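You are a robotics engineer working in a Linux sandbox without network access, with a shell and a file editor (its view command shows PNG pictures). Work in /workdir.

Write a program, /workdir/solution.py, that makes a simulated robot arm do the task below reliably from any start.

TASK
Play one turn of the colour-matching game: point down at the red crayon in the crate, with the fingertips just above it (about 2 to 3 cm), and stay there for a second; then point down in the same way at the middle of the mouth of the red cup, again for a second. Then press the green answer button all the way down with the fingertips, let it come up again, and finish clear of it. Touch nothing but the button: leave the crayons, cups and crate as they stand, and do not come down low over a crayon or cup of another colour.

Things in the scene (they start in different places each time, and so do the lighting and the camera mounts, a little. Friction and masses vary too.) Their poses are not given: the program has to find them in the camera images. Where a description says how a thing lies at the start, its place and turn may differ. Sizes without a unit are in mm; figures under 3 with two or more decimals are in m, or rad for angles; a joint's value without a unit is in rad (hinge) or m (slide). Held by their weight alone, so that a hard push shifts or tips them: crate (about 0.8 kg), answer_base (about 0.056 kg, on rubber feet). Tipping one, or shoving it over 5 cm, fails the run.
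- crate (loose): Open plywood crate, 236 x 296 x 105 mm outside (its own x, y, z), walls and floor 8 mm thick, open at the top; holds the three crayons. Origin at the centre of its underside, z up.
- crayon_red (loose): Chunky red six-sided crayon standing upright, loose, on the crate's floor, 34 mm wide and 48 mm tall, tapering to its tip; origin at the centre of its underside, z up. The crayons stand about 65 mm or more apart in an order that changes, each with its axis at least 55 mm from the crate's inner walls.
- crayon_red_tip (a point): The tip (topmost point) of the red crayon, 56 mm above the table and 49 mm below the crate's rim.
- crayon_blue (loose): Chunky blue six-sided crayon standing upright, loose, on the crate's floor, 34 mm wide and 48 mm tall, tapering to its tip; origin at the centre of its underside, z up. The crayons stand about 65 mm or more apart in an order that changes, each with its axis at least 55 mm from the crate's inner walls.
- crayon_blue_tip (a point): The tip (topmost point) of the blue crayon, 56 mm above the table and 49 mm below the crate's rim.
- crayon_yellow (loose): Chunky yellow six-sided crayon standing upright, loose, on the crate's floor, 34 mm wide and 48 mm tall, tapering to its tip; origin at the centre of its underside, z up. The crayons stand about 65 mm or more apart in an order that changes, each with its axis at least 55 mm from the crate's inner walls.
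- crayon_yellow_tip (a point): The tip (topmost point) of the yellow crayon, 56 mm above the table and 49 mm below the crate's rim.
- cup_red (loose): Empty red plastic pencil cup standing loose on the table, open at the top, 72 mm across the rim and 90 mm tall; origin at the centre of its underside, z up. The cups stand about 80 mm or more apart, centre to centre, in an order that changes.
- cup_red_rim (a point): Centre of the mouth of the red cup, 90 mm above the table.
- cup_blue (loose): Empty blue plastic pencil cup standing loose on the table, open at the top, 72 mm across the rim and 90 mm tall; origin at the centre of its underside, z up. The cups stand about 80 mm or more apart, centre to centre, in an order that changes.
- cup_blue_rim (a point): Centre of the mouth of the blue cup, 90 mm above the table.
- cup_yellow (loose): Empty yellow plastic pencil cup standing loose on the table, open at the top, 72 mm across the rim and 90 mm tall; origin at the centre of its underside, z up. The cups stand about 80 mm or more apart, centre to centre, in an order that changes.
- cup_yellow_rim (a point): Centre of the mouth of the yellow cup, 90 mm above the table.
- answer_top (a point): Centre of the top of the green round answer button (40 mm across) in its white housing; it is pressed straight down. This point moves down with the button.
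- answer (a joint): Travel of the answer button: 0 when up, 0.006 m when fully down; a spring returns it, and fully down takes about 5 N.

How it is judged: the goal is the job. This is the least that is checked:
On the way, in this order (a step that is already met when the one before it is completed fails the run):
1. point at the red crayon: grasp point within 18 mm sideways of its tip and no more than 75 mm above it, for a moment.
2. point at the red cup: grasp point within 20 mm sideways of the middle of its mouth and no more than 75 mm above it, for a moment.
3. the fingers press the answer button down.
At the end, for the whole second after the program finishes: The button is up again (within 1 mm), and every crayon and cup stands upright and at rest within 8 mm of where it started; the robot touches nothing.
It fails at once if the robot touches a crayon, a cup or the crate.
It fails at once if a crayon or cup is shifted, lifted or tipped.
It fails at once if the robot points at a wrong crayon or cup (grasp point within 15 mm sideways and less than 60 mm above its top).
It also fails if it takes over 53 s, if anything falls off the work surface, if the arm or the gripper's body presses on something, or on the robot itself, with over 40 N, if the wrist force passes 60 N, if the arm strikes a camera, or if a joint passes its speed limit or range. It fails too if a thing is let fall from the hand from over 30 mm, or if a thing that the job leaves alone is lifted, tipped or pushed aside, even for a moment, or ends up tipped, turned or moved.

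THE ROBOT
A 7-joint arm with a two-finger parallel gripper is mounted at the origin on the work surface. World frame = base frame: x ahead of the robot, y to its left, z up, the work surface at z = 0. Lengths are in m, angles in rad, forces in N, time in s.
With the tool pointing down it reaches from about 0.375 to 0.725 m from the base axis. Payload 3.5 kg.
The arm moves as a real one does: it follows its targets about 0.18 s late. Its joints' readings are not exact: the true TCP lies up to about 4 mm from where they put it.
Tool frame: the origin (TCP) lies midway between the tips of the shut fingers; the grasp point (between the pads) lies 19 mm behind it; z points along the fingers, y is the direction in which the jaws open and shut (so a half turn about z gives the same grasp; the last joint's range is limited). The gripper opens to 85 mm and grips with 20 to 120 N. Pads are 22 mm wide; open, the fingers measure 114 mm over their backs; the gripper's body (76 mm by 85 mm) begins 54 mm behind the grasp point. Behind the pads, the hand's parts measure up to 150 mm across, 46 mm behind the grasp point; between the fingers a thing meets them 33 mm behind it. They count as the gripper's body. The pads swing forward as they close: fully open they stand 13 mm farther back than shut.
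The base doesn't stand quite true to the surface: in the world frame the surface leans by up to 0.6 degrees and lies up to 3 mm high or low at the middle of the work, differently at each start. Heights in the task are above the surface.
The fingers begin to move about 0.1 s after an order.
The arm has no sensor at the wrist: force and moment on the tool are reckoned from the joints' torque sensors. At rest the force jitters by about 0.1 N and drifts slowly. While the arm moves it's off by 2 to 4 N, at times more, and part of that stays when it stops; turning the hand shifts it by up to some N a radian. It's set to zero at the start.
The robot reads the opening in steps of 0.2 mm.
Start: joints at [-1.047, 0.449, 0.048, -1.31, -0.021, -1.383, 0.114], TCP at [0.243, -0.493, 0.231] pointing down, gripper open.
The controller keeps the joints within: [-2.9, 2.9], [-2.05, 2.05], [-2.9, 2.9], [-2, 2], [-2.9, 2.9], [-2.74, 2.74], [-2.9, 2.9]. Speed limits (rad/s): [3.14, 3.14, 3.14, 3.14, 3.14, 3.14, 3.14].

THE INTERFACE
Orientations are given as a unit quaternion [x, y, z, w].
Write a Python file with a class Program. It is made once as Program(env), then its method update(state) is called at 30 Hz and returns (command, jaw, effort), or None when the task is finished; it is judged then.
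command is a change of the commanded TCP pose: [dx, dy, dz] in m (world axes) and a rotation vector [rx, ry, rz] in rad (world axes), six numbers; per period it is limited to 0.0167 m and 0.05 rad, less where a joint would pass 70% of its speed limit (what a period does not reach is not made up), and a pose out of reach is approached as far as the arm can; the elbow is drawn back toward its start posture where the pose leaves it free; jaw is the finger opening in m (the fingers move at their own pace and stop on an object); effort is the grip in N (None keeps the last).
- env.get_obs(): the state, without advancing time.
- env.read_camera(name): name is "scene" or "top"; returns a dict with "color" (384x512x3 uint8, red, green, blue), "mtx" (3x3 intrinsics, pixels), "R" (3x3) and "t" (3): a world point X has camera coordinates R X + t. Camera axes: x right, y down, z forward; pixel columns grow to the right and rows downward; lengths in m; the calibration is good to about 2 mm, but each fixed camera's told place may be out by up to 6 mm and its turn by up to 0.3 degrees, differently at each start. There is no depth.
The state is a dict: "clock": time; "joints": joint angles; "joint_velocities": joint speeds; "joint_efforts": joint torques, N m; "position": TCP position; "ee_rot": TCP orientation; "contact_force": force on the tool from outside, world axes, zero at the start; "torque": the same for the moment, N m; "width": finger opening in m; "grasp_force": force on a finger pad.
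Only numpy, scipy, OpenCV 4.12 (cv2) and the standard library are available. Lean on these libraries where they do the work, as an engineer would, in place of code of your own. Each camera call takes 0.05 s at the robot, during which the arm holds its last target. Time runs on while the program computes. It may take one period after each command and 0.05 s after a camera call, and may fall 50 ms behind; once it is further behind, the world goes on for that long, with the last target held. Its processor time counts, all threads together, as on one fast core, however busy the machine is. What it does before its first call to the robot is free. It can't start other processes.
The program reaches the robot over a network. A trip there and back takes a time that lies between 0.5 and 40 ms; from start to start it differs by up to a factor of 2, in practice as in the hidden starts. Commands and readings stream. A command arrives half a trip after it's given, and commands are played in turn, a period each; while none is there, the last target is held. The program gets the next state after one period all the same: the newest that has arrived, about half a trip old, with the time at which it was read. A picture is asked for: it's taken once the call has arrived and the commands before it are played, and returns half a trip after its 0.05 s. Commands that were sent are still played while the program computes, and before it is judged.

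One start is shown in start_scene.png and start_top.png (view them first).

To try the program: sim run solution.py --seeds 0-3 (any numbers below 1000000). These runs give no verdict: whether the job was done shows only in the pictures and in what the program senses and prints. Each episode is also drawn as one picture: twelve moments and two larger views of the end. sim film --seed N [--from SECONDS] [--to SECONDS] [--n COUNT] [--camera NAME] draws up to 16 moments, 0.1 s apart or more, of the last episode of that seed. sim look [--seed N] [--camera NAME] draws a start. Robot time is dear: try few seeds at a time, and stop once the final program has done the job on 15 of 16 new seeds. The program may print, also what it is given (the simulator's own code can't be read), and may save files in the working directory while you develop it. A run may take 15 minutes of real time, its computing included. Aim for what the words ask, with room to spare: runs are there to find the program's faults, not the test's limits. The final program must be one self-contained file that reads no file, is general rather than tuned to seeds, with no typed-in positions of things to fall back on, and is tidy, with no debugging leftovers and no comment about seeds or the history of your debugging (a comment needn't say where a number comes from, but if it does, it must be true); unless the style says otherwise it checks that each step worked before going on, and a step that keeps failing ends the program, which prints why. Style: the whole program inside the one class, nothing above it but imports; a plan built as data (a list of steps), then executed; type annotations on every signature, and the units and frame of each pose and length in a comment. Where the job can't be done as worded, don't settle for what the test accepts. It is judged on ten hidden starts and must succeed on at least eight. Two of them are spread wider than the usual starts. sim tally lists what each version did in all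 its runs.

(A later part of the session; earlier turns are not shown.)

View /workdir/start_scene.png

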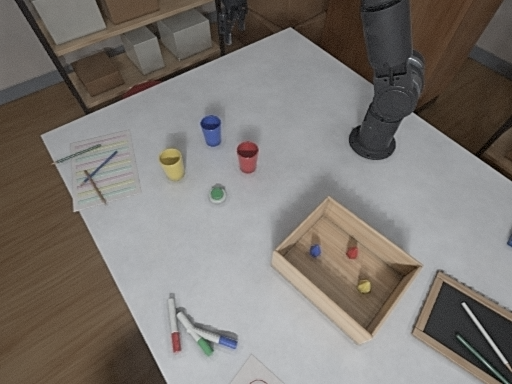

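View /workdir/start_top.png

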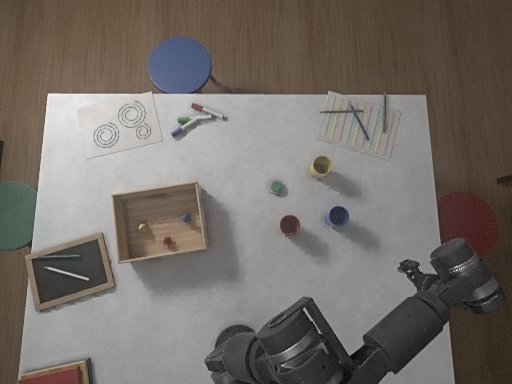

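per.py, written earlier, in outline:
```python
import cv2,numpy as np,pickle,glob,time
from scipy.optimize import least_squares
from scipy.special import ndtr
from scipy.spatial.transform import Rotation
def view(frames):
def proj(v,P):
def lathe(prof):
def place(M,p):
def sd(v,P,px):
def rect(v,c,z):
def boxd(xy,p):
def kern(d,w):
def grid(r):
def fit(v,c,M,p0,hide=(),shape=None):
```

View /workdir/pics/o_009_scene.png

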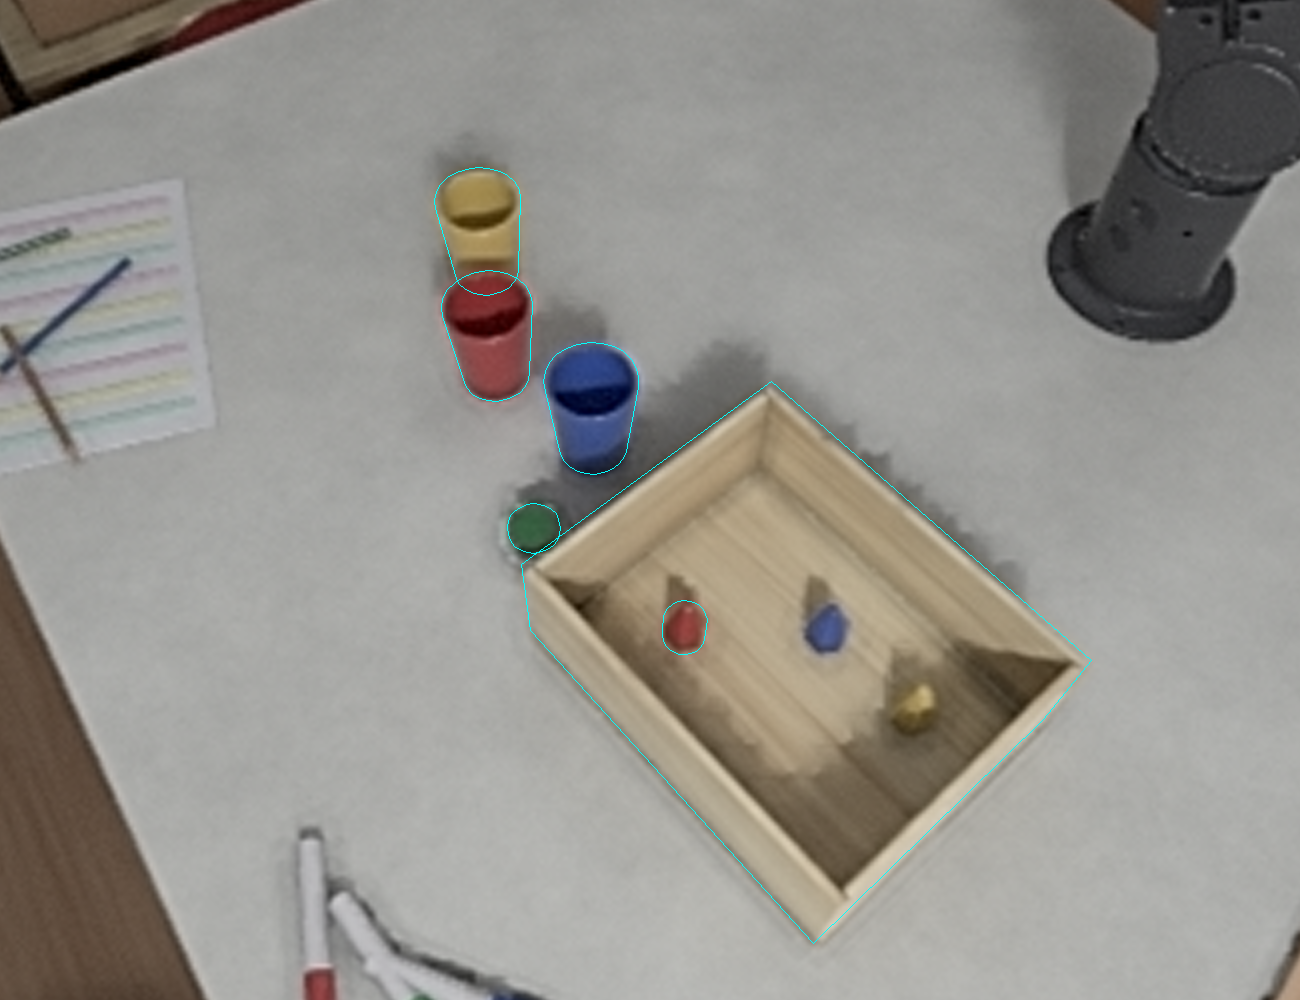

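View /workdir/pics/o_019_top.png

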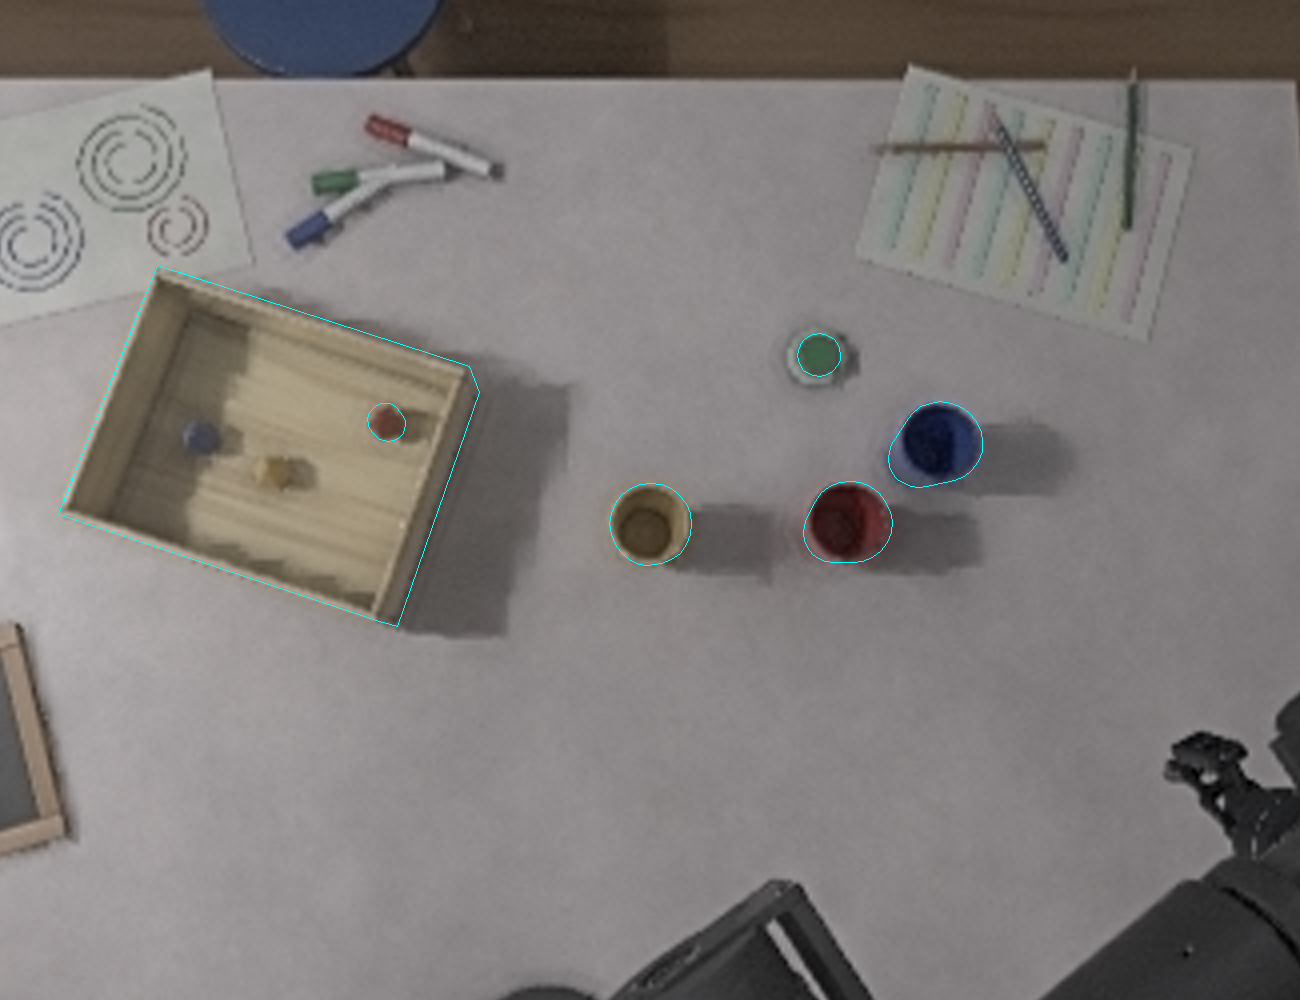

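```bash
cd /workdir; cat > ex.py <<'E'
import numpy as np, pickle
from scipy.spatial.transform import Rotation as Ro
def ori(yaw,lean):
    return Ro.from_rotvec([-lean[1],lean[0],0])*Ro.from_euler('z',yaw)*Ro.from_euler('x',np.pi)
class Program:
    def __init__(s, env):
        s.env=env;s.log=[];s.pics=[];s.g=s.run()
    def snap(s):
        s.pics.append({'obs':s.st,**{n:[s.env.read_camera(n) for _ in range(3)] for n in('scene','top')}})
    def move(s,p,R,T):
        dp=np.array(p)-s.st['position'];dr=(R*Ro.from_quat(s.st['ee_rot']).inv()).as_rotvec()
        u=np.linspace(0,1,int(T*30));u=u**3*(10-15*u+6*u*u)
        for d in np.diff(u): yield np.r_[dp,dr]*d
        for _ in range(18): yield np.zeros(6)
        print(round(s.st['clock'],1),'err',np.round((p-s.st['position'])*1e3,1),np.round((R*Ro.from_quat(s.st['ee_rot']).inv()).as_rotvec(),3),s.st['joints'].round(2),s.st['contact_force'].round(1),s.st['width'])
    def run(s):
        s.snap()
        for p,y,l,T in [([.5,-.25,.2],0,(0,-.8),2.5),([.5,-.25,.2],-1.57,(0,-.8),2),([.58,-.1,.2],-1.,(0,-.9),1.5),([.62,.1,.2],-.3,(0,0),2),([.45,-.4,.2],-.35,(0,0),2.5),([.45,-.4,.2],-1.92,(0,0),2),([.66,-.1,.18],0,(.3,0),2.5)]:
            yield from s.move(np.array(p),ori(y,l),T)
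            s.snap()
        pickle.dump((s.log,s.pics),open('data/ex.pkl','wb'))
    def update(s,st):
        s.st=st;s.log.append(st)
        c=next(s.g,None)
        return None if c is None else (c,0.,20.)
E
sim run ex.py --seeds 0; python3 - <<'E'
import pickle,cv2,numpy as np
from per import proj
log,pics=pickle.load(open('data/ex.pkl','rb'))
rows=[]
for n in('scene','top'):
  r=[]
  for d in pics:
    im=np.mean([c['color'] for c in d[n]],0).astype(np.uint8);q=proj(d[n][0],d['obs']['position'])
    o=cv2.resize(cv2.getRectSubPix(im,(90,90),tuple(q.round())),None,fx=5,fy=5,interpolation=cv2.INTER_CUBIC)
    cv2.circle(o,tuple(((q-q.round()+45)*5).astype(int)),2,(255,0,0),-1);r.append(o)
  rows+=[np.hstack(r[:4]),np.hstack(r[4:])]
cv2.imwrite('pics/ex.png',np.vstack(rows)[:,:,::-1])
E
```

View /workdir/pics/ex.png

```text
seed 0: ran (23.52 s, 0.08 s of it while the program computed)
  peaks (forces smoothed over 0.04 s; joint_speed as a share of its limit): {'wrist_N': 1.33, 'joint_speed': 0.58}
  printed:
    3.5 err [ 2.7  2.  -1.7] [0.004 0.002 0.005] [-0.94  0.83  0.52 -0.93  0.32 -1.85 -0.46] [-4.7 -2.3  1.4] 0.0
    6.4 err [0.1 0.1 0.6] [-0.001 -0.001  0.   ] [-0.84  0.86  0.33 -0.87  0.43 -1.89  1.05] [ 2.  -1.3  2. ] 0.0
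    8.9 err [-0.  -0.7 -0.6] [-0.     0.001 -0.001] [-0.74  0.82  0.52 -1.01  0.48 -1.69  0.67] [-1.6 -1.4  4.5] 0.0
    11.8 err [0.1 0.8 0.1] [0.    0.001 0.001] [ 0.08  0.62  0.31 -1.12 -0.18 -1.42  0.66] [-5.2 -0.7 -1.7] 0.0
    15.3 err [-1.6 -1.7  0. ] [-0.     0.    -0.004] [-0.67  0.59  0.07 -1.17 -0.04 -1.38 -0.26] [-3.8 -0.6 -0.8] 0.0
    18.3 err [1.6 1.6 0.1] [-0.    -0.001  0.004] [-0.59  0.63 -0.1  -1.13  0.06 -1.39  1.25] [ 2.  -2.6 -1.8] 0.0
    21.7 err [1.4 1.7 0.7] [0.002 0.001 0.014] [-0.26  1.11  1.15 -0.33 -1.01 -2.17  0.07] [-5.5 -0.7  0.6] 0.0
seed 0 drawn, picture: /workdir/pics/film_25_0.png
1 run
```

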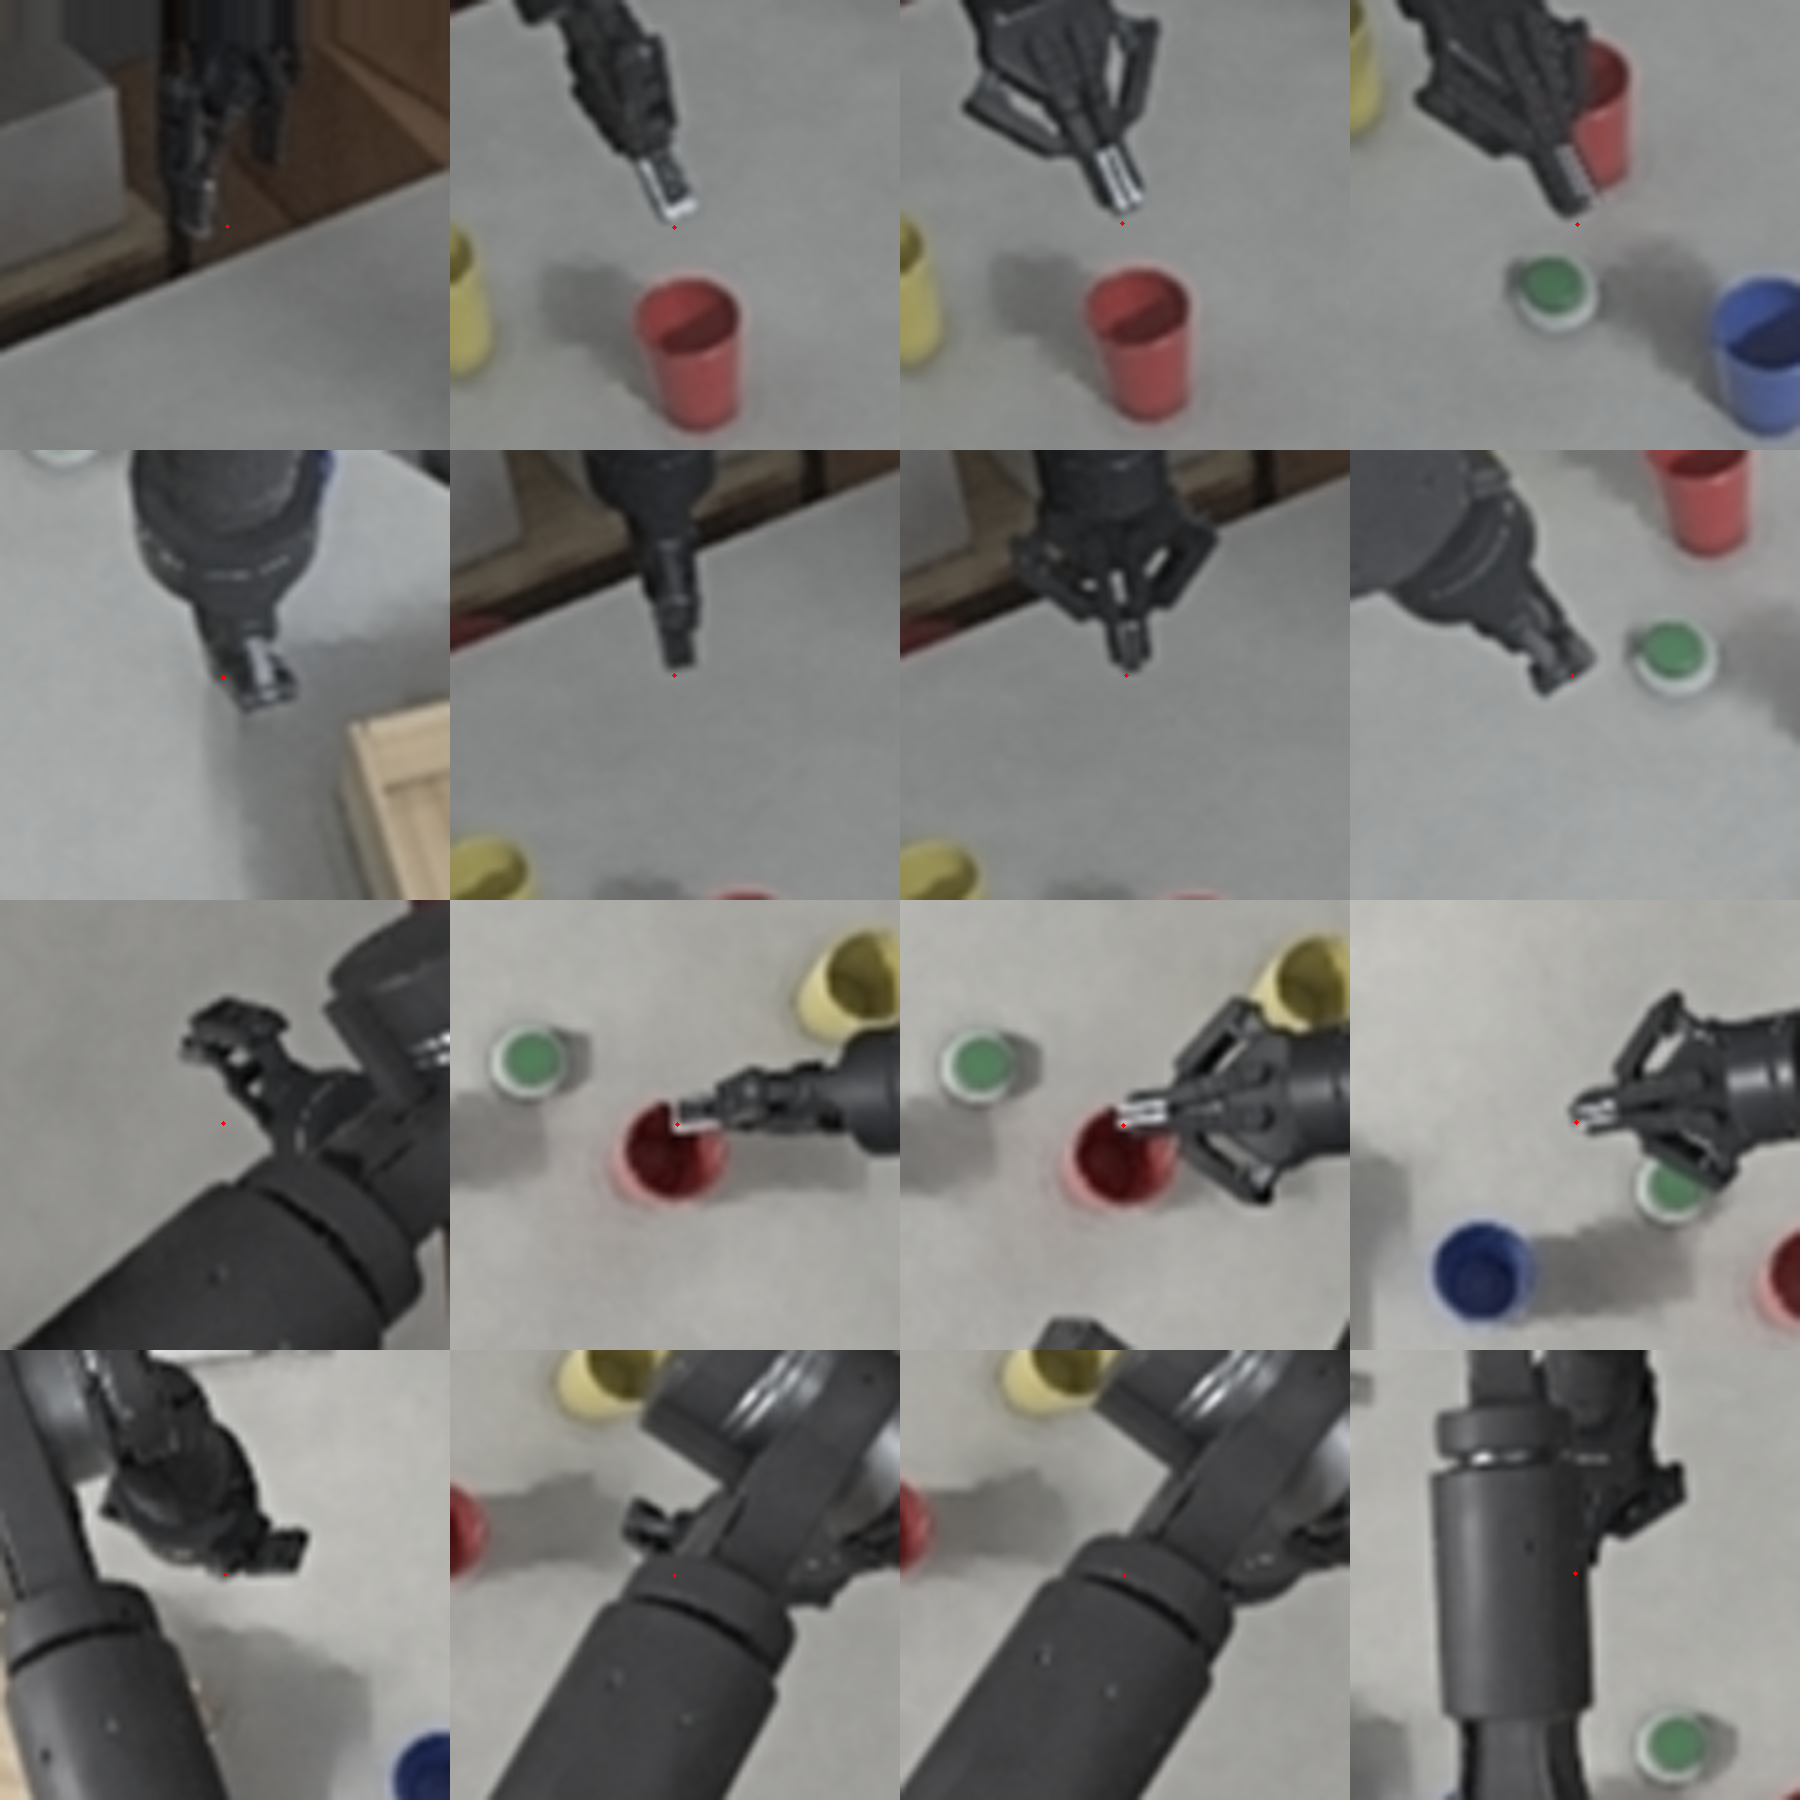

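```bash
cd /workdir; cat > k.py <<'E'
import pickle,cv2,numpy as np
from per import *
Ro=Rotation
log,pics=pickle.load(open('data/ex.pkl','rb'))
Q=np.array([s['joints'] for s in log[::5]]);P=np.array([s['position'] for s in log[::5]])
def fk(L,sg):
    R=Ro.identity(len(Q));p=np.zeros((len(Q),3))
    for i,(a,l) in enumerate(zip('zyzyzyz',[L[0],0,L[1],0,L[2],0,L[3]])):
        R=R*Ro.from_euler(a,Q[:,i]*sg[i]);p=p+R.apply([0,0,l])
        if i==2:p=p+R.apply([L[4],0,0])
        if i==3:p=p+R.apply([L[5],0,0])
        if i==4:p=p+R.apply([0,L[6],0])
    return p,R
for sg in([1,1,1,-1,1,-1,1],):
    r=least_squares(lambda L:(fk(L,sg)[0]-P).ravel(),[.3,.4,.4,.4,0,0,0]);print(r.x.round(4),r.fun.std())
    print((fk(r.x,sg)[1].inv()*Ro.from_quat([s['ee_rot'] for s in log[::5]])).as_rotvec()[::30].round(3))
out=[]
for k,n,ax in[(2,'scene',1),(2,'top',1),(3,'top',1),(1,'scene',0),(1,'top',0)]:
    d=pics[k];im=np.mean([c['color'] for c in d[n]],0).astype(np.uint8)
    U,Z=np.meshgrid(np.arange(-90,90,.4),np.arange(-200,30,.4));L=np.zeros(U.shape+(3,));L[...,ax]=U/1e3;L[...,2]=Z/1e3
    W=L@Ro.from_quat(d['obs']['ee_rot']).as_matrix().T+d['obs']['position'];q=proj(d[n][0],W).astype(np.float32)
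    o=cv2.remap(im,q[...,0],q[...,1],cv2.INTER_CUBIC);o=(255*(o/255.)**.7).astype(np.uint8)
    for u in range(-80,90,20):
        for z in range(-200,30,20):cv2.circle(o,(int((u+90)/.4),int((z+200)/.4)),2,(255,0,0) if u*z else (0,255,0),-1)
    out.append(o)
out.append(out[0]*0)
cv2.imwrite('pics/k.png',np.vstack([np.hstack(out[:3]),np.hstack(out[3:])])[:,:,::-1])
for s in log[60:200:4]:print(round(s['clock'],2),s['position'].round(4),s['contact_force'].round(1))
E
python3 k.py
```

View /workdir/pics/k.png

View /workdir/pics/film_25_0.png

```text
[ 0.2212  0.476   0.3293  0.3177  0.0252  0.0276 -0.0533] 0.007209240041206161
[[-0.     0.    -3.142]
 [-0.    -0.    -3.142]
 [ 0.     0.    -3.142]
 [-0.     0.    -3.142]]
2.39 [ 0.4645 -0.286   0.2051] [-5.6 -1.5  0.4]
2.52 [ 0.4785 -0.2719  0.2036] [-4.9 -2.2  1.3]
2.66 [ 0.4882 -0.2618  0.2025] [-4.5 -2.1  1.4]
2.79 [ 0.4937 -0.256   0.2019] [-5.2 -2.1  1.3]
2.92 [ 0.4962 -0.2534  0.2017] [-5.1 -2.6  1.2]
3.06 [ 0.4973 -0.2521  0.2019] [-4.5 -2.3  1.1]
3.19 [ 0.4975 -0.2518  0.2019] [-4.5 -2.5  1.1]
3.33 [ 0.4974 -0.252   0.2018] [-4.5 -2.4  1.3]
3.46 [ 0.4973 -0.252   0.2017] [-4.7 -2.3  1.4]
3.99 [ 0.4972 -0.2521  0.2016] [-4.7 -2.2  1.3]
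4.12 [ 0.4972 -0.2521  0.2016] [-4.6 -2.4  1.4]
4.26 [ 0.4973 -0.2521  0.2016] [-4.1 -2.3  1.4]
4.39 [ 0.4973 -0.252   0.2016] [-4.9 -2.2  0.8]
4.53 [ 0.4975 -0.2519  0.2015] [-4.5 -2.3  2.2]
4.66 [ 0.4977 -0.2517  0.2013] [-5.  -1.8  2.2]
4.79 [ 0.498  -0.2515  0.2011] [-4.5 -1.3  2.3]
4.92 [ 0.4983 -0.2512  0.2009] [-3.1 -0.6  2.4]
5.06 [ 0.4987 -0.251   0.2007] [-1.9 -1.2  3. ]
5.19 [ 0.499  -0.2507  0.2005] [-2.3 -2.   4.1]
5.33 [ 0.4993 -0.2505  0.2003] [-0.5 -0.9  2.3]
5.46 [ 0.4996 -0.2503  0.2001] [ 0.2 -1.7  3.1]
5.59 [ 0.4998 -0.2501  0.2   ] [ 0.5 -1.8  2.7]
5.72 [ 0.4999 -0.25    0.1999] [ 1.6 -2.2  2.5]
5.86 [ 0.5001 -0.2497  0.2001] [ 1.6 -1.5  2.3]
5.99 [ 0.5003 -0.2498  0.2001] [ 1.7 -1.7  2.5]
6.12 [ 0.5002 -0.2499  0.1991] [ 1.7 -1.4  1.9]
6.26 [ 0.5    -0.2499  0.1988] [ 1.9 -1.5  1.9]
6.39 [ 0.4999 -0.25    0.1993] [ 2.1 -1.4  2. ]
6.92 [ 0.4999 -0.25    0.1999] [ 1.9 -1.1  2. ]
7.06 [ 0.5001 -0.2497  0.1999] [ 1.7 -1.3  2. ]
7.19 [ 0.5014 -0.2475  0.1999] [ 1.8 -1.   2.2]
7.33 [ 0.5043 -0.2421  0.1995] [ 1.1 -2.8  1.7]
7.46 [ 0.5131 -0.2259  0.1998] [ 1.7 -2.5  1.8]
7.59 [ 0.5244 -0.2052  0.1999] [ 1.6 -0.9  2.4]
7.72 [ 0.5373 -0.1812  0.2   ] [ 0.9 -0.6  2. ]
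```

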